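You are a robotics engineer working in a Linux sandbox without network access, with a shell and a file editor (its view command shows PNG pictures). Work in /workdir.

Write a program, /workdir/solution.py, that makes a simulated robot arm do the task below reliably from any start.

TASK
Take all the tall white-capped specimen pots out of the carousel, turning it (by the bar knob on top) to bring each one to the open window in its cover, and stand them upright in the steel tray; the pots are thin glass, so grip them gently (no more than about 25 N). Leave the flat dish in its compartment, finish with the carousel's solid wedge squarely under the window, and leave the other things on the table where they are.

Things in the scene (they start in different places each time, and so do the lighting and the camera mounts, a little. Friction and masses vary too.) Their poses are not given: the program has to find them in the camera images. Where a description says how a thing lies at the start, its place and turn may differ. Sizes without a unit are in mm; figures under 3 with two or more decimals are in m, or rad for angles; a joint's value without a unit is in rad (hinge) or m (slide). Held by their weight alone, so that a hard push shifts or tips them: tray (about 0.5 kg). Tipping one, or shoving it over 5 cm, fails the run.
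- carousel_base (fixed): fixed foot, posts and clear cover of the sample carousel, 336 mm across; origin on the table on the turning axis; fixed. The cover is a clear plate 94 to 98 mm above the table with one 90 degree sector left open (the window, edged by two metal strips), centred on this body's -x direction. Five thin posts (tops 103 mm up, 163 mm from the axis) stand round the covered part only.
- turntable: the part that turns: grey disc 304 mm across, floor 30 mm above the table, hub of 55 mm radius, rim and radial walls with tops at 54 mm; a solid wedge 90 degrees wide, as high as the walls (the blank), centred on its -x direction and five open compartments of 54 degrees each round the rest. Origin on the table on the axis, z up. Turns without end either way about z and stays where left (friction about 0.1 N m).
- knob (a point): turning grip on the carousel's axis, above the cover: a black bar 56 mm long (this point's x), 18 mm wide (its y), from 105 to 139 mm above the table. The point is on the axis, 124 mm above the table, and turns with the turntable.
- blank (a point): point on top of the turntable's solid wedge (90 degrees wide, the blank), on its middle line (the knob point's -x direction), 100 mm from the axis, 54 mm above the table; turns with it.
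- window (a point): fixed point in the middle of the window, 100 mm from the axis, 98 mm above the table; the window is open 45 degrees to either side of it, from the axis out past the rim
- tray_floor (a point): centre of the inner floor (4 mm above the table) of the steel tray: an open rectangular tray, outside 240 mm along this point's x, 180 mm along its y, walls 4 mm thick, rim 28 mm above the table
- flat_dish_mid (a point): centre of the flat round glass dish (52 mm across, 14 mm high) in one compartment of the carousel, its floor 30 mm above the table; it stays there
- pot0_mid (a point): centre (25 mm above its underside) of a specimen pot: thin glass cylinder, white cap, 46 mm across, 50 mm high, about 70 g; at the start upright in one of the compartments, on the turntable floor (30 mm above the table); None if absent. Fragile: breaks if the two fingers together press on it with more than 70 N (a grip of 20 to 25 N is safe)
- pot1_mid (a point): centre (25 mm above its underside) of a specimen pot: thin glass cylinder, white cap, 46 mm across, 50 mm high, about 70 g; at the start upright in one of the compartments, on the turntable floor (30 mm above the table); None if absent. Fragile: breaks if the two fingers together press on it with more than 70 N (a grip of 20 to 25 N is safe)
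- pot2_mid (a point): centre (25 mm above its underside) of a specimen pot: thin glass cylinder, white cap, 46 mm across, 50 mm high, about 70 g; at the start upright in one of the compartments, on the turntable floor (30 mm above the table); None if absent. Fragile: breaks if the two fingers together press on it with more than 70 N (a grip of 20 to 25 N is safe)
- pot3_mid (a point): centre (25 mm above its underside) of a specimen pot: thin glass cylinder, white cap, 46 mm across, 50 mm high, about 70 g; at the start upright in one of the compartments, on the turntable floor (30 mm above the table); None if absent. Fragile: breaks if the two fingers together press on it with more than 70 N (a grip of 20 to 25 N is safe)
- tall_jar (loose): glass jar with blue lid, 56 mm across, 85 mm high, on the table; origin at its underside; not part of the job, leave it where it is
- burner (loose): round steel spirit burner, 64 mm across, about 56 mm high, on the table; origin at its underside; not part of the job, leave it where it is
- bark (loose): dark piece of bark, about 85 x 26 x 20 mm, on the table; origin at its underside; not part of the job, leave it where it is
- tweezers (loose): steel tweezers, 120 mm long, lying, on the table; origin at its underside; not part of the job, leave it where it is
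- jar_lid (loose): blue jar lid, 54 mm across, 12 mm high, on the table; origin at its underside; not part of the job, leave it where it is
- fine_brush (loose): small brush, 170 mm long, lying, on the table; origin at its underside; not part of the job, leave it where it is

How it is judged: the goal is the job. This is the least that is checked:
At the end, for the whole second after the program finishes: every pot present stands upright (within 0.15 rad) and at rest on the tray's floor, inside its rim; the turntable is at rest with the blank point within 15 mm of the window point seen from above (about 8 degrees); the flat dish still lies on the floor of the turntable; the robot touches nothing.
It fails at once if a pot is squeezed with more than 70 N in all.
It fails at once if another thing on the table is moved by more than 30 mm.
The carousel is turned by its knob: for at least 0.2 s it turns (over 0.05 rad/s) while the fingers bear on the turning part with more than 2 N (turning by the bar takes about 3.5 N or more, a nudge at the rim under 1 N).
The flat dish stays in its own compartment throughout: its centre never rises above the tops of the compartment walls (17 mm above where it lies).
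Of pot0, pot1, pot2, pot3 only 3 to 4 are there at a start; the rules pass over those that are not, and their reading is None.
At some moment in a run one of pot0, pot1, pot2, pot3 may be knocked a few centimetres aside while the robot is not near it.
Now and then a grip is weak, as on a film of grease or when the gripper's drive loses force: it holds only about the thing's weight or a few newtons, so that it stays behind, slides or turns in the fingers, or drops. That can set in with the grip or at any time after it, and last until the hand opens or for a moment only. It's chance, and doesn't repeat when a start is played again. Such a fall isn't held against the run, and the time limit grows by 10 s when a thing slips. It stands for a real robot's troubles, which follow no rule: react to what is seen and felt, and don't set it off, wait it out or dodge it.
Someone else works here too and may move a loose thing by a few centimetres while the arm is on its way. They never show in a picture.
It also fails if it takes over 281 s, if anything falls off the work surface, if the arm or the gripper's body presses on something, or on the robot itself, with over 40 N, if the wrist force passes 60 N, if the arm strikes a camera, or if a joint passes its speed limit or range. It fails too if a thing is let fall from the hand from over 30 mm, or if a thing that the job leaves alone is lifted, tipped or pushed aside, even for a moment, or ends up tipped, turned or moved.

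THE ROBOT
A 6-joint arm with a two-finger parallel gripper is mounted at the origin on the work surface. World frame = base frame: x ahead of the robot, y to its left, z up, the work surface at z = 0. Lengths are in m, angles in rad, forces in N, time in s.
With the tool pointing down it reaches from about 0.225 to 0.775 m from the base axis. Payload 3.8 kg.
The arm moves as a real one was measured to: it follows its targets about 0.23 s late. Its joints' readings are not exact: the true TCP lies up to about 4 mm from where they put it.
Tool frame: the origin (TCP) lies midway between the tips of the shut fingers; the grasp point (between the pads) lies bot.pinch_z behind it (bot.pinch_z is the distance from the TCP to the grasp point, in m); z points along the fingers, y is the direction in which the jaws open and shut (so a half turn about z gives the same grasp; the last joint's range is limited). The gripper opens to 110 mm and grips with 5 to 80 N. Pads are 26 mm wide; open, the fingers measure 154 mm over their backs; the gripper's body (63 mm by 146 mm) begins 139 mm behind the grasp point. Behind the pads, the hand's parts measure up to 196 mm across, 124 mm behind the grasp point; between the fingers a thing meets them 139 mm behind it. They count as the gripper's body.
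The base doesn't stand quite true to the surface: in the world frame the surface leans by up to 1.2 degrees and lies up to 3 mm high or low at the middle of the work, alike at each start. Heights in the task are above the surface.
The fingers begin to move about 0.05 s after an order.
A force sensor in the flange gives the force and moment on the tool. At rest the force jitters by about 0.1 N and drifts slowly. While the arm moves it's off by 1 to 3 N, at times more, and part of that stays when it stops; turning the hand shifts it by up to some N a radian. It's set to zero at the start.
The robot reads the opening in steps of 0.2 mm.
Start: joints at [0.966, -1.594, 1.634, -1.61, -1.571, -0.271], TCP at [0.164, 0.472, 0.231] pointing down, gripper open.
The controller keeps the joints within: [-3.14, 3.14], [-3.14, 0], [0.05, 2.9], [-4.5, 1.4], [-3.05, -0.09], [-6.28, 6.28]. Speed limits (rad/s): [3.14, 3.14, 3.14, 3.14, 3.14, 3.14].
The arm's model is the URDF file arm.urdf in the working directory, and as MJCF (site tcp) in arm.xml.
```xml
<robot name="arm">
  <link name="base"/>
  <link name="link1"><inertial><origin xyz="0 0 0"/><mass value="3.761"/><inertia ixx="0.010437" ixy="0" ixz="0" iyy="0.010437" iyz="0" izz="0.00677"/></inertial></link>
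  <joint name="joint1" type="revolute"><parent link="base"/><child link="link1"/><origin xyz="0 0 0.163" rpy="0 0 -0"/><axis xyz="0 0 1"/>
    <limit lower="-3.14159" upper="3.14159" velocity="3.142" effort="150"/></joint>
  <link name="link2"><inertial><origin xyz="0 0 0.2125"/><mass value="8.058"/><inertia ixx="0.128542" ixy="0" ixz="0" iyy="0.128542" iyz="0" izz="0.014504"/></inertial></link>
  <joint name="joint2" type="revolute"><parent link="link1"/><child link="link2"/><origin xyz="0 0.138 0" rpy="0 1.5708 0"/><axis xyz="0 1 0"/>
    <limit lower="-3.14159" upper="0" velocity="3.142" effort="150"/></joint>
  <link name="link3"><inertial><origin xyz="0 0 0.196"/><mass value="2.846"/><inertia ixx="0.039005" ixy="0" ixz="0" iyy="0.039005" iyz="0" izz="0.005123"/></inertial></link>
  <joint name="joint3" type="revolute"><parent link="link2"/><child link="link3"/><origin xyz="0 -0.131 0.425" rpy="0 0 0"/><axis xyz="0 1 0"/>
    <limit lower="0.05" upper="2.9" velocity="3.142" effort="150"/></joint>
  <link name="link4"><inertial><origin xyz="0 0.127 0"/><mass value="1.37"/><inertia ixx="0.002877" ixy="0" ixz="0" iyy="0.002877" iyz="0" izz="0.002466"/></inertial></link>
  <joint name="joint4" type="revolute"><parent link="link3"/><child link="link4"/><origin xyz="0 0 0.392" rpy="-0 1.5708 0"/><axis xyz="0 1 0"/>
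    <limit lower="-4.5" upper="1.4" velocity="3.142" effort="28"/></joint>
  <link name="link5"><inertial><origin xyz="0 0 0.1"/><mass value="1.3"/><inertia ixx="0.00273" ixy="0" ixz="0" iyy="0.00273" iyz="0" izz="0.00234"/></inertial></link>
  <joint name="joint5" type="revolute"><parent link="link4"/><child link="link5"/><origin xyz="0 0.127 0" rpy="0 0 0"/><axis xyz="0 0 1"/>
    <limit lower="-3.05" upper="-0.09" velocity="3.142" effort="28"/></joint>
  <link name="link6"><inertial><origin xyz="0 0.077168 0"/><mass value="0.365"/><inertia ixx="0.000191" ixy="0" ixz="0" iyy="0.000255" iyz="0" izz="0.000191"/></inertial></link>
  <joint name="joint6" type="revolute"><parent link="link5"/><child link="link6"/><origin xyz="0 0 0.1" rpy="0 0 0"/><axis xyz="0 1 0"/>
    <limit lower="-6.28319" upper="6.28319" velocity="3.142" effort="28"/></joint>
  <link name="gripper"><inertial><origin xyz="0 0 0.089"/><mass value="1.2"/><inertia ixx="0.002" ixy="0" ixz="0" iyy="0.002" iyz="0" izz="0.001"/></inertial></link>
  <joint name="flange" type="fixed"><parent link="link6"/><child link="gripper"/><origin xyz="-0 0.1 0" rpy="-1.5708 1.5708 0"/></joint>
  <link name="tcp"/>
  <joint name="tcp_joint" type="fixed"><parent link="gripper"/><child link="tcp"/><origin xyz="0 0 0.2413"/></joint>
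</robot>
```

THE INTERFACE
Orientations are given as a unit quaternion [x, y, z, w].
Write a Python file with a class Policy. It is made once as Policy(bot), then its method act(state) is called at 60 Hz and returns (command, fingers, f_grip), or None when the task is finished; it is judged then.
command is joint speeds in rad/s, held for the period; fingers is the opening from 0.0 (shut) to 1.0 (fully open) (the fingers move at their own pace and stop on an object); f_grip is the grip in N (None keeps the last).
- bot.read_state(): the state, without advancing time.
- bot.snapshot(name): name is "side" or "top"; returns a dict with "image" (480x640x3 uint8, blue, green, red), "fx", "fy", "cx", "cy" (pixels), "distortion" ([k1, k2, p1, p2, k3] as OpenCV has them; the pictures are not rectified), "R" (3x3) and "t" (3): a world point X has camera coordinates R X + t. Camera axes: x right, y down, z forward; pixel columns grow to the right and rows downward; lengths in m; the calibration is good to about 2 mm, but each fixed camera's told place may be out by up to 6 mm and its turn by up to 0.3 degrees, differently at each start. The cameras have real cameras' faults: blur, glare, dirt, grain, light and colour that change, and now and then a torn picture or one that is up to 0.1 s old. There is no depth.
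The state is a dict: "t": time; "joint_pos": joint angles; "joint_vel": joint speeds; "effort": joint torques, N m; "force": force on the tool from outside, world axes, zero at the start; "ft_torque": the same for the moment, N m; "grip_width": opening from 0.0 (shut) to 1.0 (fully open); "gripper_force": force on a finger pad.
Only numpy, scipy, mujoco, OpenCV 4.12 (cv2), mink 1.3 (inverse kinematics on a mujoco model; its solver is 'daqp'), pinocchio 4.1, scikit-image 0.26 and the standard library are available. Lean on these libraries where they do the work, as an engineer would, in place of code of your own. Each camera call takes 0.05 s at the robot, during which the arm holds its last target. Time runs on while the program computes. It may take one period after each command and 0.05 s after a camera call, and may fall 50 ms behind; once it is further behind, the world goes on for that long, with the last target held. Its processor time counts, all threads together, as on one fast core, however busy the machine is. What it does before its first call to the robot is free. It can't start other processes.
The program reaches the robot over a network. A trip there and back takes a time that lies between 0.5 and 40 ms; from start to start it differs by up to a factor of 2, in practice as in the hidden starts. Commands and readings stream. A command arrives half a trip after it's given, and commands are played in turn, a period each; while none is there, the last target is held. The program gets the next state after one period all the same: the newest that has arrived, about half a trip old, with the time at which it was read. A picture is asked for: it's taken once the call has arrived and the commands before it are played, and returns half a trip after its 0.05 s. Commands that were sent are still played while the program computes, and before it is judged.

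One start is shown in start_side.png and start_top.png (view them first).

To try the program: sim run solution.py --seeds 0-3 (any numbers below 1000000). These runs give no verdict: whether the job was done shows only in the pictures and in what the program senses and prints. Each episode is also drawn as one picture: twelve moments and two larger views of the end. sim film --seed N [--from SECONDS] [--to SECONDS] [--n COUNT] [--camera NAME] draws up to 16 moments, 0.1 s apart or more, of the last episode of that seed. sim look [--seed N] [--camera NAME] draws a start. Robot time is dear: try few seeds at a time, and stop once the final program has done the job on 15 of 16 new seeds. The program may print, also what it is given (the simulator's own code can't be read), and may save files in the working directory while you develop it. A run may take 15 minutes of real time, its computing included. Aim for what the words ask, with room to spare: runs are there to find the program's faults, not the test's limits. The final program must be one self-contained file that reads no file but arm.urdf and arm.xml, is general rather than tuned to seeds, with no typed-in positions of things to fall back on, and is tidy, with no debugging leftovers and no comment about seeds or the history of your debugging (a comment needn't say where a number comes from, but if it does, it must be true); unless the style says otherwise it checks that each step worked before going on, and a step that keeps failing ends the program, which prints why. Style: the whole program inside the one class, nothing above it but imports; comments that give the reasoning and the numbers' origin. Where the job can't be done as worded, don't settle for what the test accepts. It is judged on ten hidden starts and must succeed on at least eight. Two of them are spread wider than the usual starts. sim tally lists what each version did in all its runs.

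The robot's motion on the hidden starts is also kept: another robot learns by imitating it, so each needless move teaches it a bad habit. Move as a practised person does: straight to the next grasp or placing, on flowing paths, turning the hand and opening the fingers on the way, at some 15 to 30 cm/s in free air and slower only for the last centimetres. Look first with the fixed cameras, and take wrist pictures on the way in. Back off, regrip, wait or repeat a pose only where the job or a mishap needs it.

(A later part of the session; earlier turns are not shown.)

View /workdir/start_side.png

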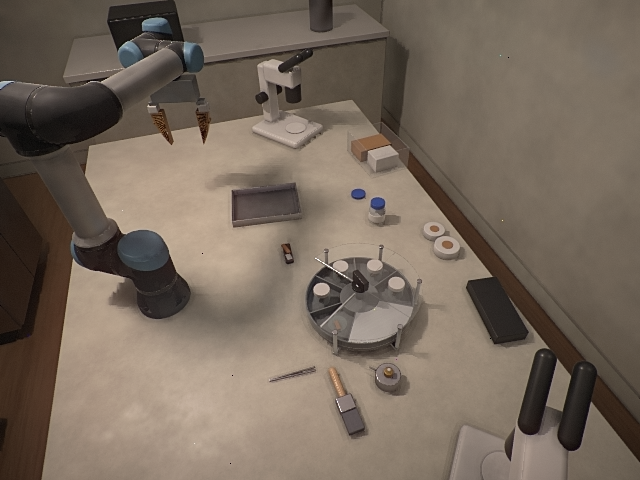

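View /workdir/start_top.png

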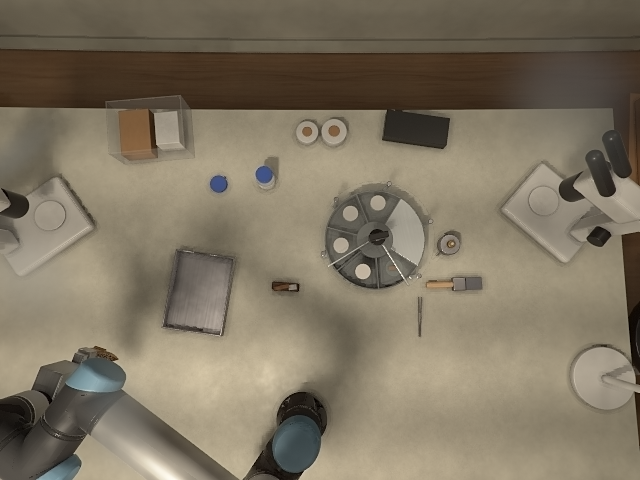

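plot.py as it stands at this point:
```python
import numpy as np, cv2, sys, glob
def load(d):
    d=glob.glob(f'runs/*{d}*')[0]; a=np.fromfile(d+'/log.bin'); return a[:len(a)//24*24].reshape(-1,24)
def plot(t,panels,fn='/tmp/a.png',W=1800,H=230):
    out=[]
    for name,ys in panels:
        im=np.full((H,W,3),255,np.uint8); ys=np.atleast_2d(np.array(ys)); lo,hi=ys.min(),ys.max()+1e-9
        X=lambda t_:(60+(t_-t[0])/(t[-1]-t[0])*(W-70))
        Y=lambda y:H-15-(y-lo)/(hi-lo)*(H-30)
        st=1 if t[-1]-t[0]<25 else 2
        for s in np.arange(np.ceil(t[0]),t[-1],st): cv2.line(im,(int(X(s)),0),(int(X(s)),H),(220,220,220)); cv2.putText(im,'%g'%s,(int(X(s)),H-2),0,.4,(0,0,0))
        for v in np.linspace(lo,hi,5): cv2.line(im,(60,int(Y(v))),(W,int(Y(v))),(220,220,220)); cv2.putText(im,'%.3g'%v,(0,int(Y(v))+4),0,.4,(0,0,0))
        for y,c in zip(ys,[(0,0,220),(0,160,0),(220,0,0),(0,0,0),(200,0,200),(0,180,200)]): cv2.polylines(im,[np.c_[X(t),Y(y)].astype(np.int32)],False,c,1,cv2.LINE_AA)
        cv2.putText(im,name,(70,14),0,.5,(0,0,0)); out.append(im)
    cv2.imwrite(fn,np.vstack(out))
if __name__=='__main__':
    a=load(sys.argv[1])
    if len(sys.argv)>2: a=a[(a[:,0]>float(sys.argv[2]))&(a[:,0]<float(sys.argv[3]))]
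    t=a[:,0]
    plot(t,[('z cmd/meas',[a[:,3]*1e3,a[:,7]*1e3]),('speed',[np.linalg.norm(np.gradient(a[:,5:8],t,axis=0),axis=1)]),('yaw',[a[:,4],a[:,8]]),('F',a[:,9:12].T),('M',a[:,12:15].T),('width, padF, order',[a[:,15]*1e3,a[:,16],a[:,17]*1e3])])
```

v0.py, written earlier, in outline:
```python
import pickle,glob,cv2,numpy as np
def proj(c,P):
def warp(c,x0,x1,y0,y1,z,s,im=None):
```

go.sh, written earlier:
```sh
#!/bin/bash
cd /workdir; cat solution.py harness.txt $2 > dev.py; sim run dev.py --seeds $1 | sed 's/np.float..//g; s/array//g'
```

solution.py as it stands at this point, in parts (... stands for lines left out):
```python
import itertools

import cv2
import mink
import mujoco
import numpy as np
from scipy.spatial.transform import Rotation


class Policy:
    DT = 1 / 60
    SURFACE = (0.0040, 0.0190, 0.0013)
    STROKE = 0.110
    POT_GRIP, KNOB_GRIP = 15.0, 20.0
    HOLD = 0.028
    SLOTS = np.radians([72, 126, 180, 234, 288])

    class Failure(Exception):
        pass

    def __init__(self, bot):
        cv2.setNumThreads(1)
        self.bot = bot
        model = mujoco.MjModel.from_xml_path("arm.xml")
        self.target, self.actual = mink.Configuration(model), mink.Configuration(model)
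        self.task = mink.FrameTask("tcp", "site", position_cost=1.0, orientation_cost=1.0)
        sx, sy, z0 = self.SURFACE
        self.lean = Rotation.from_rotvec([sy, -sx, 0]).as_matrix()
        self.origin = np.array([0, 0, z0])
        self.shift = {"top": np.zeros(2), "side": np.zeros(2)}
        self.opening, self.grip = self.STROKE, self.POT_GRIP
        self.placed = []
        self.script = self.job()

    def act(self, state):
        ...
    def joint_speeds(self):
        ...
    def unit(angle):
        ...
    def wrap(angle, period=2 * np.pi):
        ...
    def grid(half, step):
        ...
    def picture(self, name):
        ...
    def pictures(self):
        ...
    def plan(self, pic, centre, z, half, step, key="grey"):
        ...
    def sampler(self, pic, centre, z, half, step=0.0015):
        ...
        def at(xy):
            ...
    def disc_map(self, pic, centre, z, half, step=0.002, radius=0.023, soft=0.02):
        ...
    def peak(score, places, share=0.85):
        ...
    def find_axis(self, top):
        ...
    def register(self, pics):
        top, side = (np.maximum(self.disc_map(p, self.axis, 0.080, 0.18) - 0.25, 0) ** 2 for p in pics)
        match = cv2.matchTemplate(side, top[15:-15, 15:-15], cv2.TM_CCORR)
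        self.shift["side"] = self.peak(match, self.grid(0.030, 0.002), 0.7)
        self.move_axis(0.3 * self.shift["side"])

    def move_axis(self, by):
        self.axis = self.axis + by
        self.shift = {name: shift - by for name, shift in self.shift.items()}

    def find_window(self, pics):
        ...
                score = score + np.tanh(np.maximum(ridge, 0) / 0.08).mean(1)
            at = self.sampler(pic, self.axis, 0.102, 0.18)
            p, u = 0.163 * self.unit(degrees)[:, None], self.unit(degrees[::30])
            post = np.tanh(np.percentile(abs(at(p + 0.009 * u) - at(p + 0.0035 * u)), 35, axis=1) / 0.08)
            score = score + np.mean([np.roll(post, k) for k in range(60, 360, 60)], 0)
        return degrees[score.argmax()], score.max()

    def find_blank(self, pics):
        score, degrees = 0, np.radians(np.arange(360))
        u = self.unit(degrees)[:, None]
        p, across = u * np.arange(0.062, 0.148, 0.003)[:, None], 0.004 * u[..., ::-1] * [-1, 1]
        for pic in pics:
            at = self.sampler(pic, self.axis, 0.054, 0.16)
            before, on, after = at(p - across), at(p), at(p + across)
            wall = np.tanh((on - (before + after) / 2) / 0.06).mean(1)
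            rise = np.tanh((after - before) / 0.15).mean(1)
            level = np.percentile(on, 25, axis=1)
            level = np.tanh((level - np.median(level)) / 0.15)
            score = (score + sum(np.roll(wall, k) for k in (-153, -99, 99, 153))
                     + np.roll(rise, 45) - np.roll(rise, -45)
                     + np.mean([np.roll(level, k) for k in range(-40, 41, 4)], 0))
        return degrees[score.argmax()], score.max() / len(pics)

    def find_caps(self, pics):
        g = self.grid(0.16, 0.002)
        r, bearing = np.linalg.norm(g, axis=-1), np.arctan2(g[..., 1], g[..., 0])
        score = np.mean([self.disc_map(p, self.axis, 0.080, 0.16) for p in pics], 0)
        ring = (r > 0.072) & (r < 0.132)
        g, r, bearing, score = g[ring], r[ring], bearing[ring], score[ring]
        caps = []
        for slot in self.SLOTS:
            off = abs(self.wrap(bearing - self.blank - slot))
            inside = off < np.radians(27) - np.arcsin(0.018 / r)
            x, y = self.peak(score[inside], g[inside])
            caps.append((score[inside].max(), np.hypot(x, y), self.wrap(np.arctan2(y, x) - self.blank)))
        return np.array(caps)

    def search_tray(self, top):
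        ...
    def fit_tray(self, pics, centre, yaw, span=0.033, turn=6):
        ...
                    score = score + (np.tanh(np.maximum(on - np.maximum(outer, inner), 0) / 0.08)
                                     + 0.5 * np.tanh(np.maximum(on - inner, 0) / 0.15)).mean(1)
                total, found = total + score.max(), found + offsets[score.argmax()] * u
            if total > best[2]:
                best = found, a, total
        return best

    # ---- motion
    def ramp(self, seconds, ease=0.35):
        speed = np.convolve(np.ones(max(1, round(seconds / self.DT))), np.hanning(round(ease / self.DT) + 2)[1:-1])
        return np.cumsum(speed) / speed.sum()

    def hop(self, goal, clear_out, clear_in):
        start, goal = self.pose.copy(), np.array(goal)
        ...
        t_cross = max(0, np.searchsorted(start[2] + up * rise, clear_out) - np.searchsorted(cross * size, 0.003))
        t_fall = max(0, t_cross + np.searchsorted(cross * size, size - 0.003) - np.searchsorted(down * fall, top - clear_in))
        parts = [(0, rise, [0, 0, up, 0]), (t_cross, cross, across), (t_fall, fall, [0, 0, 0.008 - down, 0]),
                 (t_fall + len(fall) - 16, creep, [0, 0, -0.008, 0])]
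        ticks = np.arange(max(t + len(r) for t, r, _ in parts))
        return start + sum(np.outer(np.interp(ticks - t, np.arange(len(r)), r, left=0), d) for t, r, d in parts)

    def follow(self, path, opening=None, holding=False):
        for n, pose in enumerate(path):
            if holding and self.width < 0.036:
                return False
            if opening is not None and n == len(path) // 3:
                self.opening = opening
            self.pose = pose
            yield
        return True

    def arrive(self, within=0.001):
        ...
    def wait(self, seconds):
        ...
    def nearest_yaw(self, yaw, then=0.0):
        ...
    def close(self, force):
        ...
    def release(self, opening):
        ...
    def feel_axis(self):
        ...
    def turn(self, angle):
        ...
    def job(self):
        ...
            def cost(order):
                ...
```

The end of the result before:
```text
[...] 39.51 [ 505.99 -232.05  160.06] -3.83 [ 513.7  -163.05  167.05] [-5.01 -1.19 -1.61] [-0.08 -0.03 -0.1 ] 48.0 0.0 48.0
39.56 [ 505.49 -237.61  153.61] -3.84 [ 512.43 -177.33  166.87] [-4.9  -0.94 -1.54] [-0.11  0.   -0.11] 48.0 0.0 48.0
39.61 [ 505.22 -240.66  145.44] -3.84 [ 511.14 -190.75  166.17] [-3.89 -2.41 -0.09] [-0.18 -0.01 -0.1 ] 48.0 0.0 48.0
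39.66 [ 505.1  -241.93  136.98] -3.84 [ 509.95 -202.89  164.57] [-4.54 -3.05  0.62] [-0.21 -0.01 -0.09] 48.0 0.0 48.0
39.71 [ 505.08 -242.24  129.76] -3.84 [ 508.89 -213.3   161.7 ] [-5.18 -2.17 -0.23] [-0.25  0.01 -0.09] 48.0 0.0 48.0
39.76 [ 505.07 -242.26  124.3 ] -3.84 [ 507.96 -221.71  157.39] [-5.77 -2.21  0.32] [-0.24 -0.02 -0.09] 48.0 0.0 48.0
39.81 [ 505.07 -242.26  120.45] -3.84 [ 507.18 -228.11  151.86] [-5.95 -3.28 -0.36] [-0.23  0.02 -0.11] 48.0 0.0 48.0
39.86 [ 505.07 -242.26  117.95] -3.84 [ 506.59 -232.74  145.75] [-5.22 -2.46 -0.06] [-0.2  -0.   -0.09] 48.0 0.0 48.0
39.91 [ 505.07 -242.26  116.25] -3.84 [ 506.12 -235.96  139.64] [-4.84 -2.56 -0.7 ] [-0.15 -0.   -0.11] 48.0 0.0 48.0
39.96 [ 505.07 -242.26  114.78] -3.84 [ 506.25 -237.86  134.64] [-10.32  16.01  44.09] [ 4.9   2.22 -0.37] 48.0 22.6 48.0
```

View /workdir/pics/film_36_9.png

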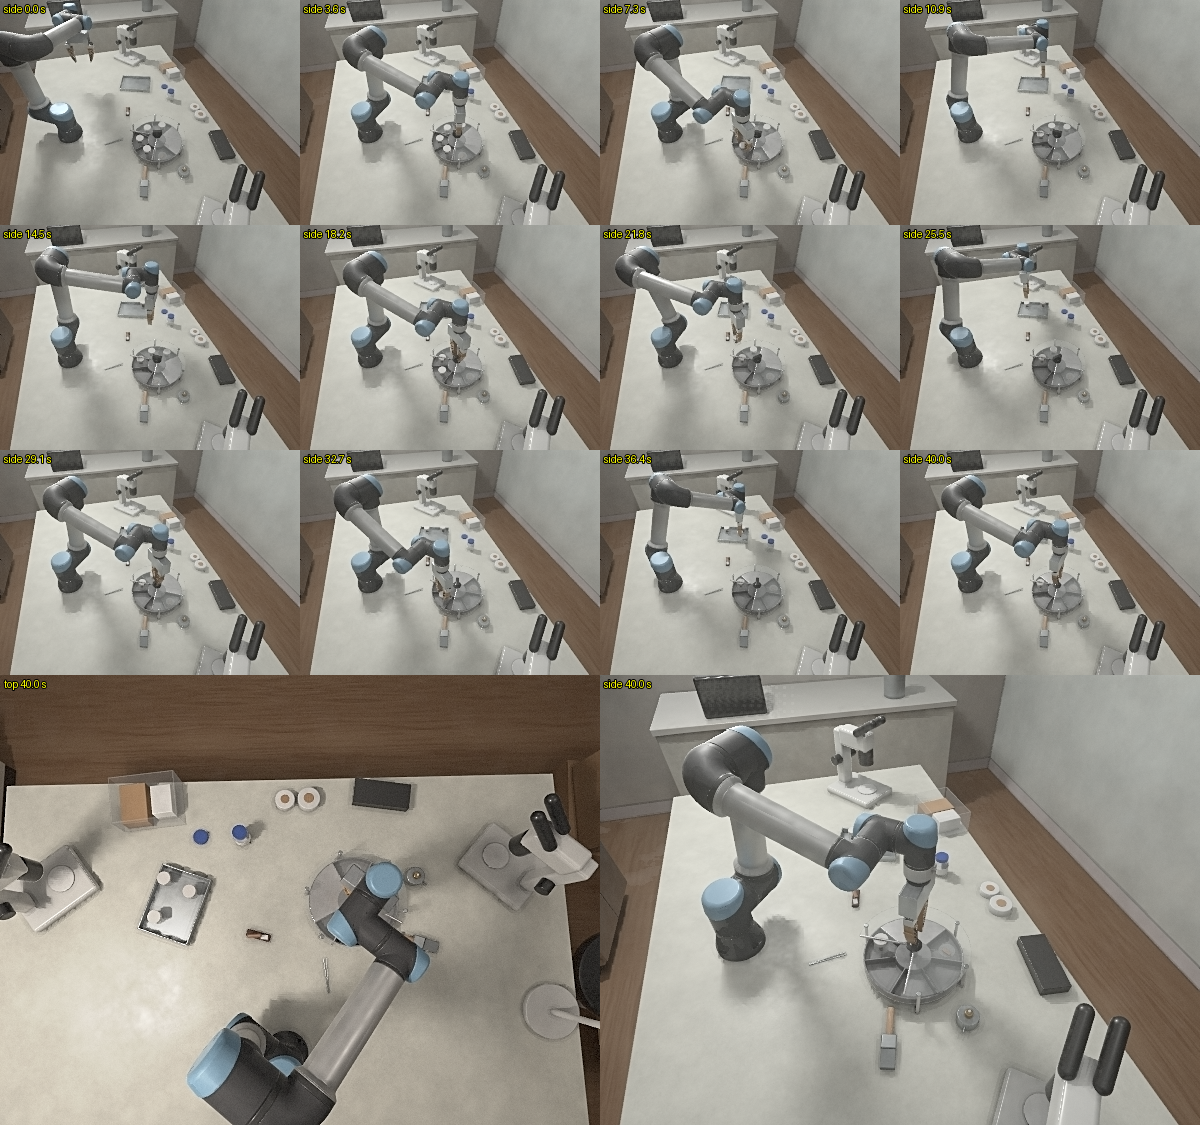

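```bash
cd /workdir; grep -E "DIR|^    [0-9]+\.0 |^    \[" o1.txt | cut -c1-170; cat > lib.py <<'E'
import pickle,glob,cv2,numpy as np,importlib.util,sys
from plot import load
import solution
np.set_printoptions(precision=3,suppress=True,linewidth=200)
def pics(d):
    out=[]
    for f in sorted(glob.glob(glob.glob(f'runs/*{d}*')[0]+'/p*.pkl')):
        p=pickle.load(open(f,'rb')); p['grey']=cv2.log(cv2.transform(p['image'].astype(np.float32),np.full((1,3),1/3))+10); out.append(p)
    return out
S=solution.Policy(None)
def at(p):
    vars(S).update(p['vars']); return S
E
python3 - <<'E'
from lib import *
for d,t in(('12863',9.1),('12865',1.4),('17198',10.2),('17265',10.8)):
    a=load(d); P=pics(d); tr=P[3]['vars']['tray']; r=a[np.searchsorted(a[:,0],t)]
    print(d,r[5:8],tr,np.linalg.norm(r[5:7]-tr),np.linalg.norm(r[5:8]-[*tr,0]))
T=[]
for d,t in(('16515',32),('17265',36)):
    for p in [p for p in pics(d) if p['time']>t][:2]:
        s=at(p); print(p['time'],np.degrees(s.blank)%360,s.find_blank([p])); T.append(s.plan(p,s.axis,.054,.2,.001,'image'))
cv2.imwrite('/tmp/a.png',np.hstack(T))
E
```

View /tmp/a.png

```text
    DIR runs/r15884525_12863
    [ 0.5838 -0.044 ] {'top': ([ 0.0003, -0.0007]), 'side': ([-0.0008,  0.0017])} [156. 358.] [0, 1, 2, 4]
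    342.0 [0.7153 0.6759 0.2677 0.2271 0.8054]
    28.0 [0.6951 0.3065 0.2367 0.2234 0.7765]
    84.0 [0.279  0.1619 0.164  0.2239 0.7883]
    227.0 [0.2108 0.241  0.1649 0.2415 0.232 ]
    DIR runs/r15884525_12865
    [ 0.4903 -0.2279] {'top': ([0.0001, 0.0005]), 'side': ([-0.0002, -0.0012])} [184.  65.] [0, 1, 2, 3]
    111.0 [0.2804 0.7143 0.7699 0.761  0.2228]
    DIR runs/r15884524_12866
    [ 0.5494 -0.1277] {'top': ([-0.    ,  0.0013]), 'side': ([ 0.   , -0.003])} [156.  40.] [1, 2, 3, 4]
    335.0 [0.2152 0.1765 0.2174 0.6321 0.7331]
    283.0 [0.2412 0.199  0.1904 0.2311 0.653 ]
    229.0 [0.285  0.2084 0.1939 0.1707 0.2484]
    DIR runs/r15884524_12869
    [ 0.5788 -0.0487] {'top': ([0.0002, 0.0001]), 'side': ([-0.0004, -0.0001])} [167.   5.] [0, 2, 3]
    295.0 [0.7475 0.1336 0.618  0.3318 0.2258]
    345.0 [0.682  0.2264 0.2378 0.1472 0.1809]
    97.0 [0.2972 0.1742 0.1233 0.1282 0.2424]
    DIR runs/r15986736_16380
    [ 0.5686 -0.1392] {'top': ([-0.0015, -0.0008]), 'side': ([0.0035, 0.002 ])} [173. 112.] [2, 3, 4]
    357.0 [0.2154 0.1892 0.2697 0.5975 0.7504]
    303.0 [0.1786 0.166  0.1629 0.2693 0.6219]
    DIR runs/r15991616_16515
    [ 0.5088 -0.1659] {'top': ([ 0.001 , -0.0008]), 'side': ([-0.0022,  0.0018])} [164. 278.] [0, 2, 3, 4]
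    234.0 [0.7612 0.2451 0.7001 0.7268 0.2718]
    290.0 [0.7632 0.2243 0.6503 0.2374 0.1725]
    288.0 [0.1834 0.7142 0.2685 0.2615 0.1807]
    98.0 [0.2307 0.2432 0.1932 0.2417 0.1619]
    DIR runs/r16012822_17198
    [ 0.5863 -0.1532] {'top': ([0.0011, 0.0028]), 'side': ([-0.0027, -0.0066])} [197. 151.] [0, 2, 3]
    18.0 [0.1401 0.2008 0.2548 0.6363 0.2951]
    323.0 [0.1536 0.138  0.216  0.2645 0.2212]
    DIR runs/r16016550_17265
    [ 0.5092 -0.2411] {'top': ([0.0035, 0.0007]), 'side': ([-0.0083, -0.0016])} [195. 344.] [0, 1, 2, 3]
    325.0 [0.6866 0.6787 0.5955 0.2447 0.2393]
    320.0 [0.1211 0.124  0.5876 0.2771 0.1724]
12863 [0.564 0.207 0.151] [0.57  0.333] 0.12525955562878358 0.19591101826613275
12865 [0.258 0.28  0.206] [0.465 0.213] 0.2177499760266857 0.2995688149846086
17198 [0.462 0.143 0.15 ] [0.394 0.235] 0.11371488985914104 0.1882464329821198
17265 [0.566 0.265 0.151] [0.536 0.386] 0.12492455496282633 0.19570442107678093
32.9 343.2442573471657 (np.float64(5.969026041820607), np.float32(4.515415))
32.9 343.2442573471657 (np.float64(5.009094953223726), np.float32(4.5577435))
36.8667 69.60926371138535 (np.float64(1.2217304763960306), np.float32(2.8231287))
36.8667 69.60926371138535 (np.float64(5.585053606381854), np.float32(4.1659894))
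```

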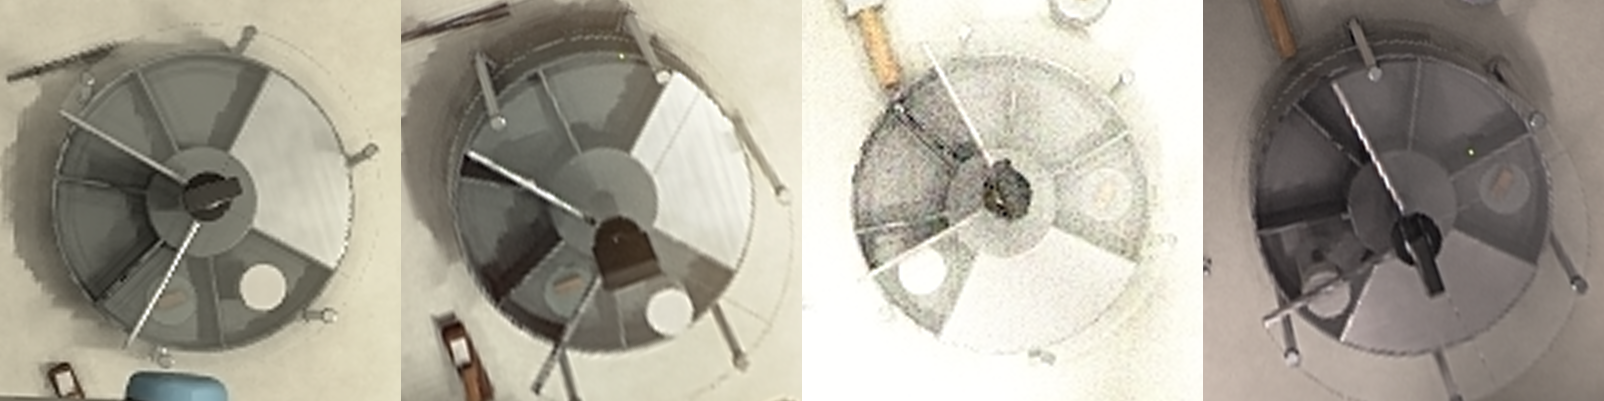

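```bash
cd /workdir; cat > t4.py <<'E'
from lib import *
import os
from v0 import D
def mk(d):
    class B:
        def snapshot(s,n): return d[n][0]
    s=solution.Policy(B()); return s,s.pictures()
for z in(.080,.078,.076,.074):
    R=[]
    for d in D:
        s,P=mk(d); s.axis,_=s.find_axis(P[0])
        top, side = (np.maximum(s.disc_map(p, s.axis, z, 0.18) - 0.25, 0) ** 2 for p in P)
        s.shift['side']=s.peak(cv2.matchTemplate(side, top[15:-15, 15:-15], cv2.TM_CCORR), s.grid(0.030, 0.002), 0.7)
        R.append([s.find_blank(P[1:])[1],s.find_window(P[1:])[1],*s.shift['side']*1e3])
    print(z,np.mean(R,0),np.min(R,0))
T=[]
for d in sorted(os.listdir('runs')):
    P=pics(d); a=load(d); out=[]
    for i,p in enumerate(P):
        if p['name']=='side' and 'tray' in p['vars'] and p['vars']['here'][2]<.04:
            s=at(p); tr,ty=s.tray,s.tray_yaw
            nx=[q for q in P[i+1:] if q['name']=='top' and q['vars']['here'][2]>.04]
            if not nx: continue
            s=at(nx[0]); c,y,_=s.fit_tray(nx[:1],tr,ty,.045,9)
            c2,y2,sc=s.fit_tray([p],tr,ty,.045,9); c3,y3,sc3=s.fit_tray([P[i-1],p],tr,ty,.045,9)
            out.append('%s %.0f %.1f / %s'%(((c2-c)*1e3).round(),np.degrees(y2-y),sc,((c3-c)*1e3).round()))
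            k=(s.plan(nx[0],c,.054,.16,.0012,'image'),s.plan(p,c,.054,.16,.0012,'image'),s.plan(P[i-1],c,.054,.16,.0012,'image'))
    print(d,*out,sep=' | '); T.append(np.hstack(k))
cv2.imwrite('/tmp/a.png',np.vstack([np.hstack(T[i:i+2]) for i in range(0,10,2)]))
E
python3 t4.py
```

View /tmp/a.png

```text
0.08 [ 4.873  2.292 -2.235 -3.316] [  3.022   1.632 -11.787 -18.866]
0.078 [ 5.127  2.218 -1.776 -1.474] [  3.527   1.334 -11.519 -17.101]
0.076 [ 4.474  2.035 -1.357  0.365] [  2.419   1.107 -11.26  -15.255]
0.074 [ 3.535  1.794 -0.916  2.204] [  2.053   0.91  -10.814 -13.422]
r15631512_9807 | [-1.  0.] 0 2.2 / [-1.  0.] | [-1.  0.] 0 2.2 / [-2. -1.] | [-2. -1.] 0 2.1 / [-2. -1.]
r15631512_9808 | [ 1. -1.] 1 2.9 / [0. 0.] | [0. 0.] 1 2.7 / [-0.  2.] | [ 2. -1.] 1 2.7 / [2. 1.]
r15884524_12866 | [0. 4.] 0 1.8 / [0. 3.] | [2. 3.] 0 1.9 / [0. 3.] | [-3.  5.] 2 1.8 / [0. 1.] | [-12.   3.] 0 1.9 / [0. 1.]
r15884524_12869 | [-3.  5.] 0 1.9 / [0. 0.] | [-2.  3.] 0 2.1 / [-1. -0.] | [-3.  4.] 0 2.1 / [-1. -0.]
r15884525_12863 | [-2.  0.] 0 1.8 / [0. 0.] | [-1.  5.] 0 1.8 / [-1.  0.] | [-1.  3.] 0 1.3 / [-12.   2.] | [-0.  3.] 2 1.8 / [0. 2.]
r15884525_12865 | [ 3. -2.] -2 2.5 / [-0. -1.] | [ 1. -5.] -2 2.0 / [0. 0.]
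r15986736_16380 | [ 2. -2.] 0 2.1 / [ 1. -3.] | [ 2. -2.] 0 2.0 / [ 1. -1.] | [ 3. -4.] 0 2.3 / [ 3. -4.]
r15991616_16515 | [-9.  1.] 0 2.1 / [0. 0.] | [-1.  0.] 0 2.2 / [0. 0.] | [-9.  1.] 0 1.9 / [0. 0.] | [-1.  0.] 0 2.0 / [0. 0.]
r16012822_17198 | [ 2. -1.] 0 2.1 / [-0.  0.] | [ 2. -1.] 0 2.2 / [0. 0.] | [-7. -3.] -2 2.2 / [0. 0.]
r16016550_17265 | [-5.  5.] 0 2.1 / [-5.  4.] | [-5.  4.] 0 2.1 / [0. 0.]
```

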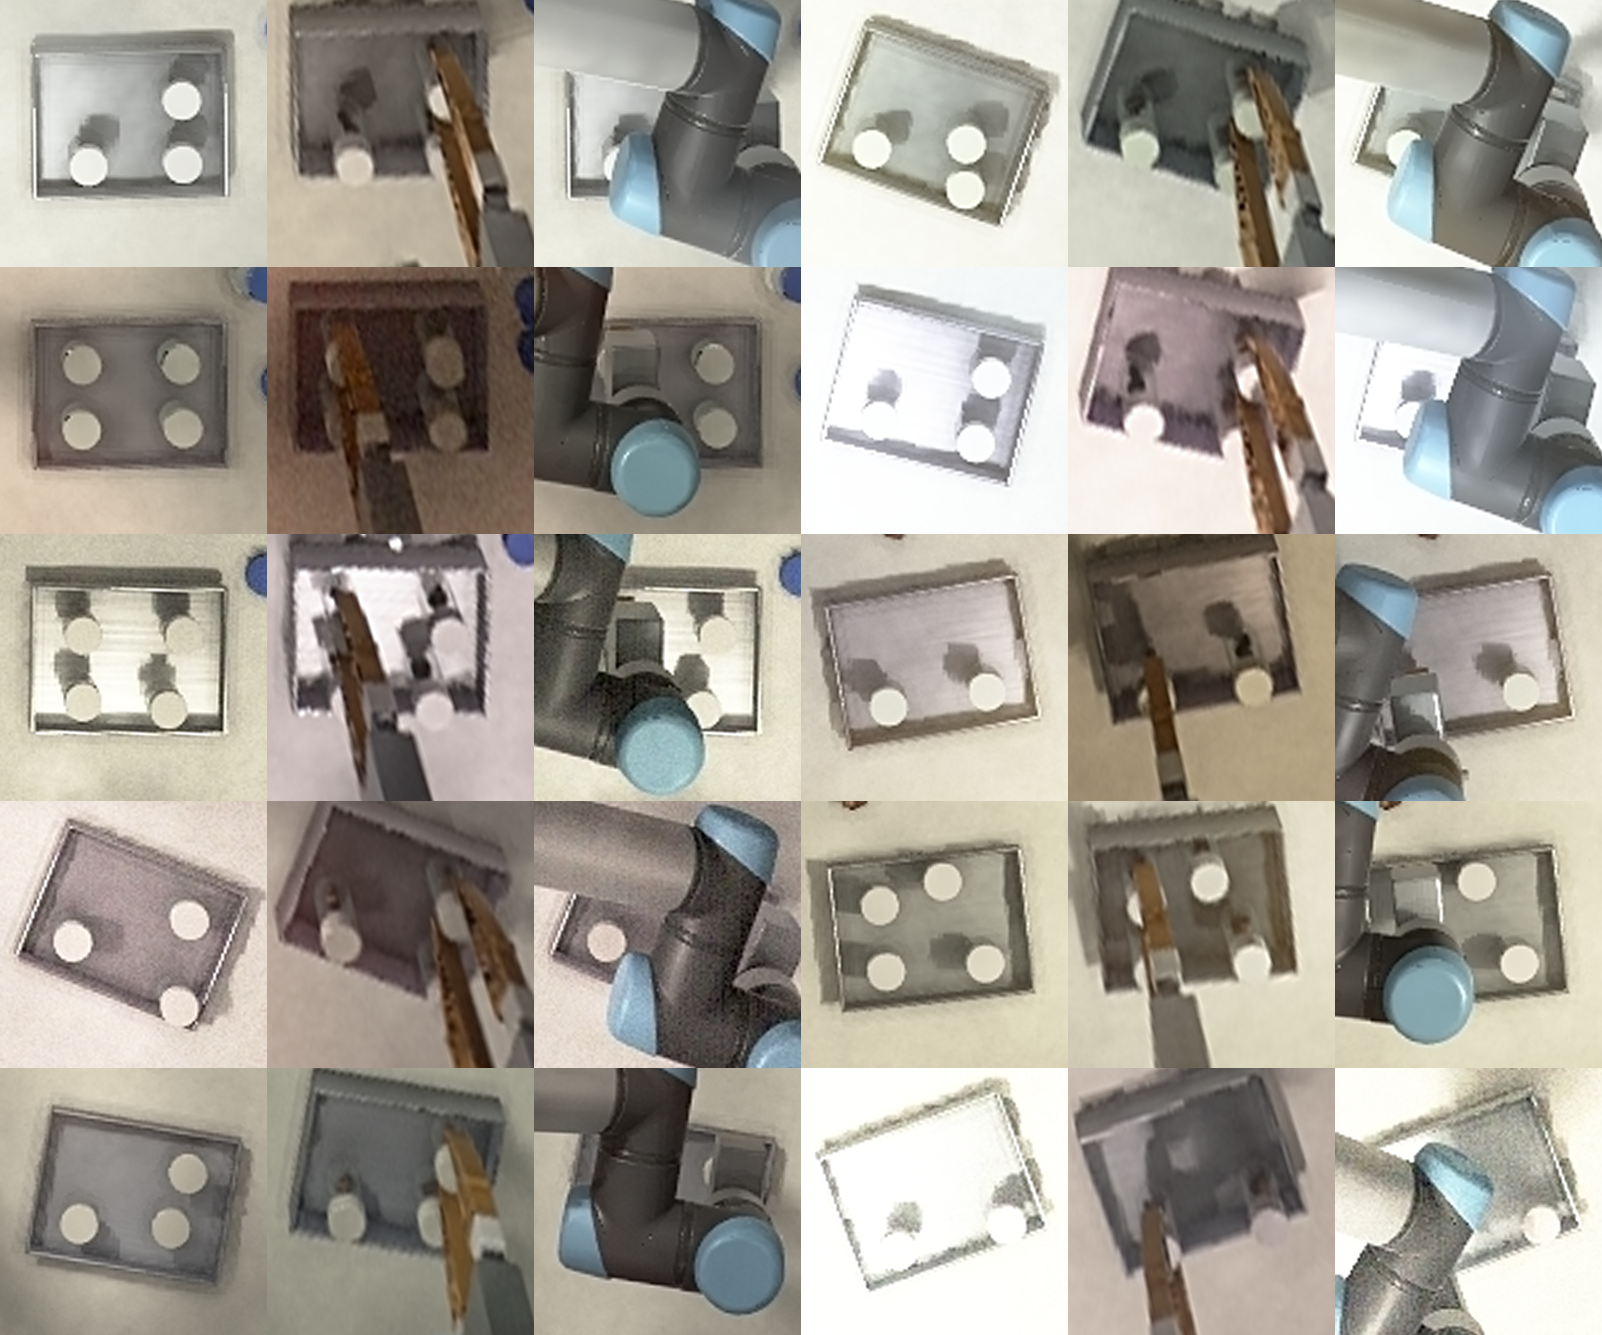

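```bash
cd /workdir; cat > t5.py <<'E'
from lib import *
import os,time
from skimage.feature import peak_local_max
def edges(s,p,c,half):
    v=cv2.GaussianBlur(s.plan(p,c,.028,half,.002),(0,0),1)
    g=np.dstack([cv2.Sobel(v,-1,1,0),cv2.Sobel(v,-1,0,1)])
    return g/(np.linalg.norm(g,axis=-1,keepdims=True)+.3)
for d in sorted(os.listdir('runs')):
    P=pics(d); out=[]; o2=[]
    s=at([p for p in P if 'tray' in p['vars']][0]); c0,y0,_=s.fit_tray(P[:2],s.tray,s.tray_yaw,.045,9); ref=edges(s,P[1],c0,.15)
    g=s.grid(.15,.002); x,y=abs(g@s.unit(y0)),abs(g@s.unit(y0+np.pi/2)); e=np.maximum(x-.118,y-.088); ref=ref*(abs(e)<.012)[...,None]
    for i,p in enumerate(P):
        if p['name']=='side' and 'tray' in p['vars'] and p['vars']['here'][2]<.04:
            s=at(p); tr,ty=s.tray,s.tray_yaw
            nx=[q for q in P[i+1:] if q['name']=='top' and q['vars']['here'][2]>.04]
            if not nx: continue
            s=at(nx[0]); c,y,_=s.fit_tray(nx[:1],tr,ty,.045,9); t0=time.time()
            m=cv2.matchTemplate(edges(s,p,tr,.2),ref,cv2.TM_CCORR)/(ref**2).sum(); c2=tr+s.peak(m,s.grid(.05,.002),.9); t1=time.time()
            out.append('%s %.2f %.0f'%(((c2-c)*1e3).round(),m.max(),np.degrees(y-y0)))
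    print(d,*out,t1-t0,sep=' | ')
    for p in P[2:]:
        if 'tray' in p['vars'] and ((p['name']=='top' and .05<p['vars']['here'][2]<.07) or (p['name']=='side' and p['vars']['here'][2]<.04)):
            s=at(p); g=s.grid(.15,.002); m=s.disc_map(p,s.tray,.052,.15); m[(abs(g@s.unit(s.tray_yaw))>.1)|(abs(g@s.unit(s.tray_yaw+np.pi/2))>.07)]=0
            k=peak_local_max(m,15,num_peaks=4,exclude_border=False); o2.append(p['name'][0]+' '.join('%d'%(100*m[tuple(i)]) for i in k))
    print('    ',*o2,sep=' | ')
E
python3 t5.py
```

```text
r15631512_9807 | [-1.  0.] 0.78 0 | [-0. -0.] 0.84 0 | [-1. -1.] 0.68 0 | 0.009959697723388672
     | t36 26 22 20 | s31 26 24 21 | t75 36 23 22 | s46 33 32 30 | t73 67 31 28 | s63 37 29 28
r15631512_9808 | [ 2. -2.] 0.72 -1 | [ 1. -1.] 0.79 -1 | [ 2. -1.] 0.69 -1 | 0.009936809539794922
     | t30 26 24 21 | s43 29 23 21 | t75 32 23 22 | s54 32 32 32 | t76 72 31 28 | s58 51 42 28
r15884524_12866 | [1. 4.] 0.65 0 | [1. 4.] 0.60 0 | [1. 2.] 0.61 0 | [-1.  2.] 0.64 0 | 0.008753538131713867
     | t27 25 24 21 | s32 32 22 21 | t76 24 24 21 | s72 37 33 26 | t75 70 24 23 | s50 29 28 26 | t75 72 70 25 | s70 55 54 31
r15884524_12869 | [ 0. -0.] 0.81 0 | [ 0. -1.] 0.72 0 | [ 0. -1.] 0.65 0 | 0.009376764297485352
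     | t29 20 19 18 | s45 25 25 24 | t53 22 19 16 | s58 35 30 26 | t61 35 23 23 | s59 50 35 34
r15884525_12863 | [-1.  0.] 0.72 0 | [-1.  0.] 0.66 0 | [-1.  1.] 0.56 0 | [-1.  1.] 0.68 0 | 0.010539054870605469
     | t35 30 24 23 | s47 36 33 33 | t38 37 33 31 | s60 40 38 37 | t39 36 35 34 | s57 54 43 38 | t39 37 37 34 | s58 49 42 41
r15884525_12865 | [-0. -2.] 0.69 0 | [ 0. -2.] 0.61 0 | 0.011100292205810547
     | t38 33 25 22 | s51 42 37 22 | t55 33 29 22 | s70 51 45 38 | t71 55 33 26
r15986736_16380 | [-0. -0.] 0.75 0 | [-1.  0.] 0.64 0 | [-0. -1.] 0.66 0 | 0.0076770782470703125
     | t27 26 26 24 | s39 25 21 21 | t70 26 24 22 | s37 32 27 25 | t78 67 26 26 | s50 45 28 26
r15991616_16515 | [-0.  1.] 0.87 0 | [-0.  1.] 0.84 0 | [0. 0.] 0.71 0 | [0. 1.] 0.76 0 | 0.010744333267211914
     | t36 33 23 22 | s29 26 23 22 | t74 32 28 27 | s57 31 31 26 | t77 76 33 28 | s60 35 27 26 | t77 75 73 36 | s79 60 34 33
r16012822_17198 | [0. 0.] 0.78 -2 | [0. 1.] 0.75 -2 | [0. 1.] 0.63 0 | 0.008514881134033203
     | t33 30 25 21 | s25 25 25 24 | t65 30 29 24 | s66 34 30 30 | t72 63 28 25 | s51 34 33 28
r16016550_17265 | [0. 1.] 0.72 0 | [-1. -0.] 0.65 0 | 0.007775306701660156
     | t31 24 18 15 | s33 31 29 20 | t47 29 19 19 | s45 38 37 26 | t46 30 24 23 | s56 38 35 35
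```

```bash
cd /workdir; python3 - <<'E'
s=open('solution.py').read()
s=s.replace("from scipy.spatial.transform import Rotation\n","from scipy.optimize import linear_sum_assignment\nfrom scipy.spatial.transform import Rotation\nfrom skimage.feature import peak_local_max\n")
s=s.replace("POT_GRIP, KNOB_GRIP = 15.0, 20.0","OPEN = 0.072\n    GRIP = 18.0\n    POT_WIDTH, BAR_WIDTH = 0.0434, 0.0166")
s=s.replace("self.STROKE, self.POT_GRIP","self.STROKE, self.GRIP")
s=s.replace("        self.placed = []\n","        self.placed = np.zeros((0, 2))\n        self.tray = np.zeros(2)\n        self.certainty = np.eye(2)\n")
s=s.replace("self.axis, 0.080,","self.axis, 0.078,")
s=s.replace("        self.axis = self.axis + by\n","        self.axis, self.tray, self.placed = self.axis + by, self.tray + by, self.placed + by\n")
s=s.replace("def find_blank(self, pics):","def find_blank(self, pics, within=np.pi):")
s=s.replace("""                     + np.mean([np.roll(level, k) for k in range(-40, 41, 4)], 0))
        return degrees[score.argmax()], score.max() / len(pics)""","""                     + np.mean([np.roll(level, k) for k in range(-40, 41, 4)], 0)
                     - sum(np.roll(np.maximum(wall, abs(rise)), k) for k in (-9, 9)))
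        score[abs(self.wrap(degrees - self.blank)) > within] = -np.inf
        return degrees[score.argmax()], score.max() / len(pics)""")
s=s.replace("        self.script = self.job()","        self.blank = 0.0\n        self.script = self.job()")
i=s.index("    # ---- motion")
s=s[:i]+'''    def edges(self, pic, centre, z, half, step=0.002, soft=0.02):
        view = cv2.GaussianBlur(self.plan(pic, centre, z, half, step), (0, 0), 0.75)
        slope = np.dstack([cv2.Sobel(view, -1, *d, scale=0.001 / (8 * step)) for d in ((1, 0), (0, 1))])
        return slope / (cv2.magnitude(slope[..., 0], slope[..., 1])[..., None] + soft)

    def ring_map(self, pic, centre, z, half):
        gx, gy = cv2.split(self.edges(pic, centre, z, half, soft=0.006))
        g = self.grid(0.030, 0.002)
        ring = np.exp(-0.5 * ((np.linalg.norm(g, axis=-1) - 0.023) / 0.0018) ** 2)
        twice = self.unit(2 * np.arctan2(g[..., 1], g[..., 0])) * ring[..., None] / ring.sum()
        return cv2.filter2D(gx * gx - gy * gy, -1, twice[..., 0]) + cv2.filter2D(2 * gx * gy, -1, twice[..., 1])

    def in_tray_frame(self, xy):
        return (xy - self.tray) @ self.unit(self.tray_yaw + np.array([0, np.pi / 2])).T

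    def wall_gap(self, xy):
        return (np.array([0.116, 0.086]) - abs(self.in_tray_frame(xy))).min(-1)

    def track_tray(self, pic):
        rim = self.rims[pic["name"]]
        match = cv2.matchTemplate(self.edges(pic, self.tray, 0.028, 0.21), rim, cv2.TM_CCORR) / (rim ** 2).sum()
        moved = self.peak(match, self.grid(0.06, 0.002), 0.9)
        print("tray", pic["name"], moved, match.max())
        if match.max() > 0.35 and np.linalg.norm(moved) > 0.004:
            self.tray, self.placed = self.tray + moved, self.placed + moved
        if not len(self.placed):
            return
        places = self.tray + self.grid(0.15, 0.002)
        score = self.cap_map(pic, self.tray, 0.052, 0.15) * (self.wall_gap(places) > 0.016)
        peaks = tuple(peak_local_max(score, 15, threshold_abs=0.3, exclude_border=False).T)
        places, score = places[peaks], score[peaks]
        apart = np.linalg.norm(self.placed[:, None] - places, axis=-1)
        gain = np.where(apart < 0.008, score, np.where(apart < 0.075, score - 0.45, 0)).clip(0)
        for i, j in zip(*linear_sum_assignment(gain, maximize=True)):
            print("   cap", i, apart[i, j].round(4), score[j].round(2), gain[i, j] > 0)
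            if gain[i, j] > 0:
                self.placed[i] = places[j]

    def cap_map(self, pic, centre, z, half):
        return np.maximum(self.disc_map(pic, centre, z, half), self.ring_map(pic, centre, z, half))

    def room(self, xy, yaw):
        gap = self.wall_gap(xy) - 0.023
        for other in self.placed:
            off = abs((xy - other) @ self.unit(yaw + np.array([0, np.pi / 2])).T)
            to_fingers = np.linalg.norm(np.maximum(off - [0.013, self.OPEN / 2 + 0.008], 0), axis=-1) - 0.023
            gap = np.minimum(gap, np.minimum(np.linalg.norm(off, axis=-1) - 0.046, to_fingers + 0.008))
        return gap

    def choose_spot(self, near=None):
        places = self.tray + self.grid(0.12, 0.004).reshape(-1, 2)
        stray = np.linalg.norm(abs(self.in_tray_frame(places)) - [0.060, 0.040], axis=-1)
        order = -np.linalg.norm(places - self.axis, axis=-1) if near is None else np.linalg.norm(places - near, axis=-1)
        options = []
        for quarter in (0, 1):
            yaw = self.nearest_yaw(self.tray_yaw + quarter * np.pi / 2)
            room = self.room(places, yaw)
            merit = np.minimum(room, 0.018) - 0.1 * stray - 0.01 * order - 0.003 * abs(yaw - self.pose[3])
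            best = merit.argmax()
            options.append((merit[best], room[best], places[best], yaw))
        _, room, spot, yaw = max(options, key=lambda option: option[0])
        if room < 0.004:
            raise self.Failure("there is no room left in the tray")
        return spot, yaw

'''+s[i:s.index("    def follow(")]+'''    def follow(self, path, until=None):
        for pose in path:
            if until and until():
                return False
            self.pose = pose
            yield
        return True

    def arrive(self, within):
        for _ in range(45):
            if np.linalg.norm(self.here - self.pose[:3]) < within:
                return
            yield

    def wait(self, seconds):
        for _ in range(round(seconds / self.DT)):
            yield

    def nearest_yaw(self, yaw, then=0.0):
        options = self.pose[3] + self.wrap(yaw - self.pose[3], np.pi) + np.pi * np.arange(-2, 3)
        wrist = self.target.q[5] - (options - self.pose[3])
        fits = np.maximum(abs(wrist), abs(wrist - then)) < 5.2
        return min(options[fits], key=lambda y: abs(y - self.pose[3]))

    def close(self, size, force):
        self.grip = force
        while self.opening > size - 0.009:
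            self.opening -= (0.20 if self.opening > size + 0.018 else 0.08) * self.DT
            yield
        yield from self.wait(0.05)

    def firm(self, size, slack):
        return self.state["gripper_force"] > 0.6 * self.GRIP and abs(self.width - size) < slack

    def release(self):
        self.opening = self.OPEN
        yield from self.wait(0.05)

    # ---- job
    def feel_axis(self):
        mx, my, _ = np.asarray(self.state["ft_torque"]) @ self.lean
        push = np.array([-my, mx]) / 0.335
        jaw = self.unit(self.heading + np.pi / 2)
        gap = max(self.width - 0.018, 0) / 2 * np.tanh(push @ jaw / 4)
        bar = self.here[:2] + push / 25000 + gap * jaw
        if self.state["gripper_force"] > 3:
            self.certainty += 10 * np.outer(jaw, jaw)
            self.move_axis(np.linalg.solve(self.certainty, 10 * jaw * (jaw @ (bar - self.axis))))
        return (bar - self.axis) @ self.unit(self.heading)

    def ride_knob(self, yaw):
        along = self.feel_axis()
        goal = self.axis + along * self.unit(yaw)
        self.pose = np.array([*(self.pose[:2] + 0.3 * (goal - self.pose[:2])), self.pose[2], yaw])

    def turn(self, angle):
        yaw = self.nearest_yaw(self.blank, angle)
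        self.opening = self.OPEN
        yield from self.follow(self.hop([*self.axis, 0.113, yaw], 0.100, 0.147))
        for attempt in range(4):
            yield from self.close(self.BAR_WIDTH, 6.0)
            for n in range(45):
                self.ride_knob(self.pose[3])
                if np.linalg.norm(self.here[:2] - self.axis) < 0.001 or n > 20 and self.width < 0.0185:
                    break
                yield
            self.grip = self.GRIP
            for _ in range(20):
                if self.firm(self.BAR_WIDTH, 0.002):
                    break
                yield
            print("knob", self.state["t"], self.width, self.state["gripper_force"], n)
            start, rest = self.pose[3], yaw + angle - self.pose[3]
            for share in np.r_[self.ramp(abs(rest) / 1.3, 0.5), np.ones(16)]:
                if not self.firm(self.BAR_WIDTH, 0.003):
                    break
                self.ride_knob(start + share * rest)
                yield
            else:
                self.blank += angle
                print("turned", self.state["t"], self.width, self.shift)
                return (yield from self.release())
            print("The grip on the knob gave way; gripping again.")
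            yield from self.release()
            yield from self.wait(0.4)
        raise self.Failure("the knob cannot be gripped firmly")

    def survey(self):
        for _ in range(4):
            pics = self.pictures()
            self.shift = {"top": np.zeros(2), "side": np.zeros(2)}
            self.axis, axis_score = self.find_axis(pics[0])
            self.register(pics)
            self.window, window_score = self.find_window(pics)
            self.blank, blank_score = self.find_blank(pics)
            caps = self.find_caps(pics)
            self.pots = {k: cap[1:] for k, cap in enumerate(caps) if cap[0] > 0.45}
            centre, yaw, tray_score = self.search_tray(pics[0])
            self.tray, self.tray_yaw, _ = self.fit_tray(pics, centre, yaw)
            print(self.axis, self.shift, np.degrees([self.window, self.blank]), list(self.pots), axis_score, window_score, blank_score, tray_score)
            if axis_score > 0.45 and window_score > 2.6 and blank_score > 2.5 and tray_score > 0.7 and len(self.pots) in (3, 4):
                on_rim = abs(self.wall_gap(self.tray + self.grid(0.15, 0.002)) + 0.002) < 0.012
                self.rims = {p["name"]: self.edges(p, self.tray, 0.028, 0.15) * on_rim[..., None] for p in pics}
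                return
        raise self.Failure("the carousel, its pots and the tray cannot all be made out")

    def track_carousel(self, pics):
        blank, score = self.find_blank(pics, 0.35)
        print("blank", np.degrees(self.wrap(blank - self.blank)).round(1), score)
        if score > 2.0 and (len(pics) > 1 or abs(self.wrap(blank - self.blank)) > 0.06):
            self.blank = blank
        caps = self.find_caps(pics)
        print("   caps", caps[:, 0], list(self.pots))
        for k, old in self.pots.items():
            if caps[k, 0] > 0.5:
                self.pots[k] = caps[k, 1:]
        return caps[:, 0] > 0.5

    def next_pot(self):
        def turning(order):
            stops = [self.window - self.blank] + [self.pots[k][1] for k in order] + [0]
            return abs(self.wrap(np.diff(stops))).sum()
        return min(itertools.permutations(self.pots), key=turning)[0]

    def grasp(self):
        for _ in range(4):
            yield from self.close(self.POT_WIDTH, self.GRIP)
            self.track_tray(self.picture("top"))
            yield
            print("pot", self.state["t"], self.width, self.state["gripper_force"])
            if self.firm(self.POT_WIDTH, 0.004):
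                return True
            empty = self.width < 0.039
            yield from self.release()
            yield from self.wait(0.25)
            if empty:
                break
        return False

    def dropped(self):
        return self.width < 0.039

    def carry(self, clear):
        home = self.pose.copy()
        spot, yaw = self.choose_spot()
        level = 0.004 + self.HOLD + 0.0005
        path = self.hop([*spot, level, yaw], clear, 0.125)
        leave = np.argmax(np.linalg.norm(path[:, :2] - home[:2], axis=1) > 0.012)
        glance = np.flatnonzero(path[:, 2] > 0.105)[-1]
        if not (yield from self.follow(path[:leave], lambda: not self.firm(self.POT_WIDTH, 0.004))):
            print("WEAK", self.state["t"], self.here)
            yield from self.follow(self.pose + np.outer(self.ramp((self.pose[2] - home[2]) / 0.12), home - self.pose), self.dropped)
            yield from self.arrive(0.002)
            return "dropped" if self.dropped() else "weak"
        if not (yield from self.follow(path[leave:glance], self.dropped)):
            return "dropped"
        self.track_tray(self.picture("side"))
        rest = path[glance:]
        if self.room(spot, yaw) < 0.012:
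            spot, yaw = self.choose_spot(spot)
            rest = self.hop([*spot, level, yaw], 0.088, 0.088)
        if not (yield from self.follow(rest, self.dropped)):
            return "dropped"
        yield from self.arrive(0.002)
        if self.dropped():
            return "dropped"
        print("put", self.state["t"], self.width, self.force)
        self.placed = np.vstack([self.placed, spot])
        yield from self.release()
        return "placed"

    def unload(self, k):
        angle = self.wrap(self.window - self.blank - self.pots[k][1])
        if abs(angle) > 0.17:
            yield from self.turn(angle)
            self.track_carousel([self.picture("side")])
        r, bearing = self.pots[k] + [0, self.blank]
        self.opening = self.OPEN
        yield from self.follow(self.hop([*(self.axis + r * self.unit(bearing)), 0.030 + self.HOLD,
                                         self.nearest_yaw(bearing)], 0.140, 0.135))
        yield from self.arrive(0.008)
        for _ in range(4):
            if not (yield from self.grasp()):
                return "dropped"
            result = yield from self.carry(0.130)
            if result != "weak":
                return result
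            yield from self.release()
            yield from self.wait(0.25)
        raise self.Failure("the grip on a pot stays weak")

    def job(self):
        self.target.update(self.state["joint_pos"])
        self.pose = np.r_[self.here, self.heading]
        self.survey()
        while self.pots:
            k = self.next_pot()
            result = yield from self.unload(k)
            if result == "dropped":
                print("LOST", self.state["t"], self.here)
                self.opening = self.OPEN
                yield from self.follow(self.hop([0.2, 0.45, 0.2, self.pose[3]], 0.15, 0.2))
                yield from self.arrive(0.002)
                self.pictures()
                return
            del self.pots[k]
            self.track_carousel(self.pictures())
        yield from self.turn(self.wrap(self.window - self.blank))
        pics = self.pictures()
        self.track_carousel(pics[1:])
        self.track_tray(pics[0])
        yield from self.follow(self.pose + np.outer(self.ramp(0.3), [0, 0, 0.06, 0]))
        yield from self.arrive(0.003)
'''
open('solution.py','w').write(s)
E
cat > drop.txt <<'E'
_B2 = Policy
class Policy(_B2):
    _n2 = 0; _at = None
    def act(s, st):
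        r = super().act(st)
        if r is None: return r
        if s._at is None: s._at = np.random.default_rng().uniform(.03, .3)
        if s._n2 == 0 and 0.04 < s.width < 0.046 and st['gripper_force'] > 10 and s.here[1] - s.axis[1] > s._at and s.here[2] > .1:
            s._n2 = 1; print('STAGED DROP', st['t'], s.here)
        if 0 < s._n2 < 10:
            s._n2 += 1; return r[0], 0.049 / .11, r[2]
        return r
E
./go.sh 10-11 drop.txt
```

```text
seed 10: ran (13.52 s)
  peaks (forces smoothed over 0.04 s; joint_speed as a share of its limit): {'wrist_N': 5.55, 'joint_speed': 0.53}
  printed:
    DIR runs/r16464871_24939
    [ 0.5771 -0.2115] {'top': ([ 0.0003, -0.0024]), 'side': ([-0.0007,  0.0057])} [160. 281.] [0, 1, 3, 4] 0.85334015 4.96844 4.960431 1.1836432
    knob 4.3083 0.01680760180995475 18.00218492746353 0
    turned 5.7083 0.01680760180995475 {'top': ([ 0.0004, -0.    ]), 'side': ([-0.0006,  0.0081])}
    blank 1.3 4.3173356
       caps [0.727  0.7791 0.2746 0.6773 0.7882] [0, 1, 3, 4]
    tray top [0.     0.0003] 0.86864793
    pot 8.2333 0.04341963800904977 18.001178945414722
    STAGED DROP 9.45 [ 0.4797 -0.0651  0.1495]
    LOST 9.75 [0.4795 0.0236 0.15  ]
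seed 11: ran (9.57 s)
  peaks (forces smoothed over 0.04 s; joint_speed as a share of its limit): {'wrist_N': 5.41, 'joint_speed': 0.5}
  printed:
    DIR runs/r16464809_24940
    [ 0.4671 -0.2444] {'top': ([-0.0021, -0.0008]), 'side': ([0.0048, 0.0019])} [154.  22.] [1, 2, 3] 0.7938298 3.8621635 5.0037813 1.034969
    tray top [ 0. -0.] 0.8446989
    pot 4.1083 0.04341963800904977 18.001354460720904
    STAGED DROP 5.3583 [ 0.4479 -0.0789  0.1497]
    LOST 5.6583 [0.4885 0.0007 0.1503]
seed 10 drawn, picture: /workdir/pics/film_38_10.png
seed 11 drawn, picture: /workdir/pics/film_38_11.png
2 run
```

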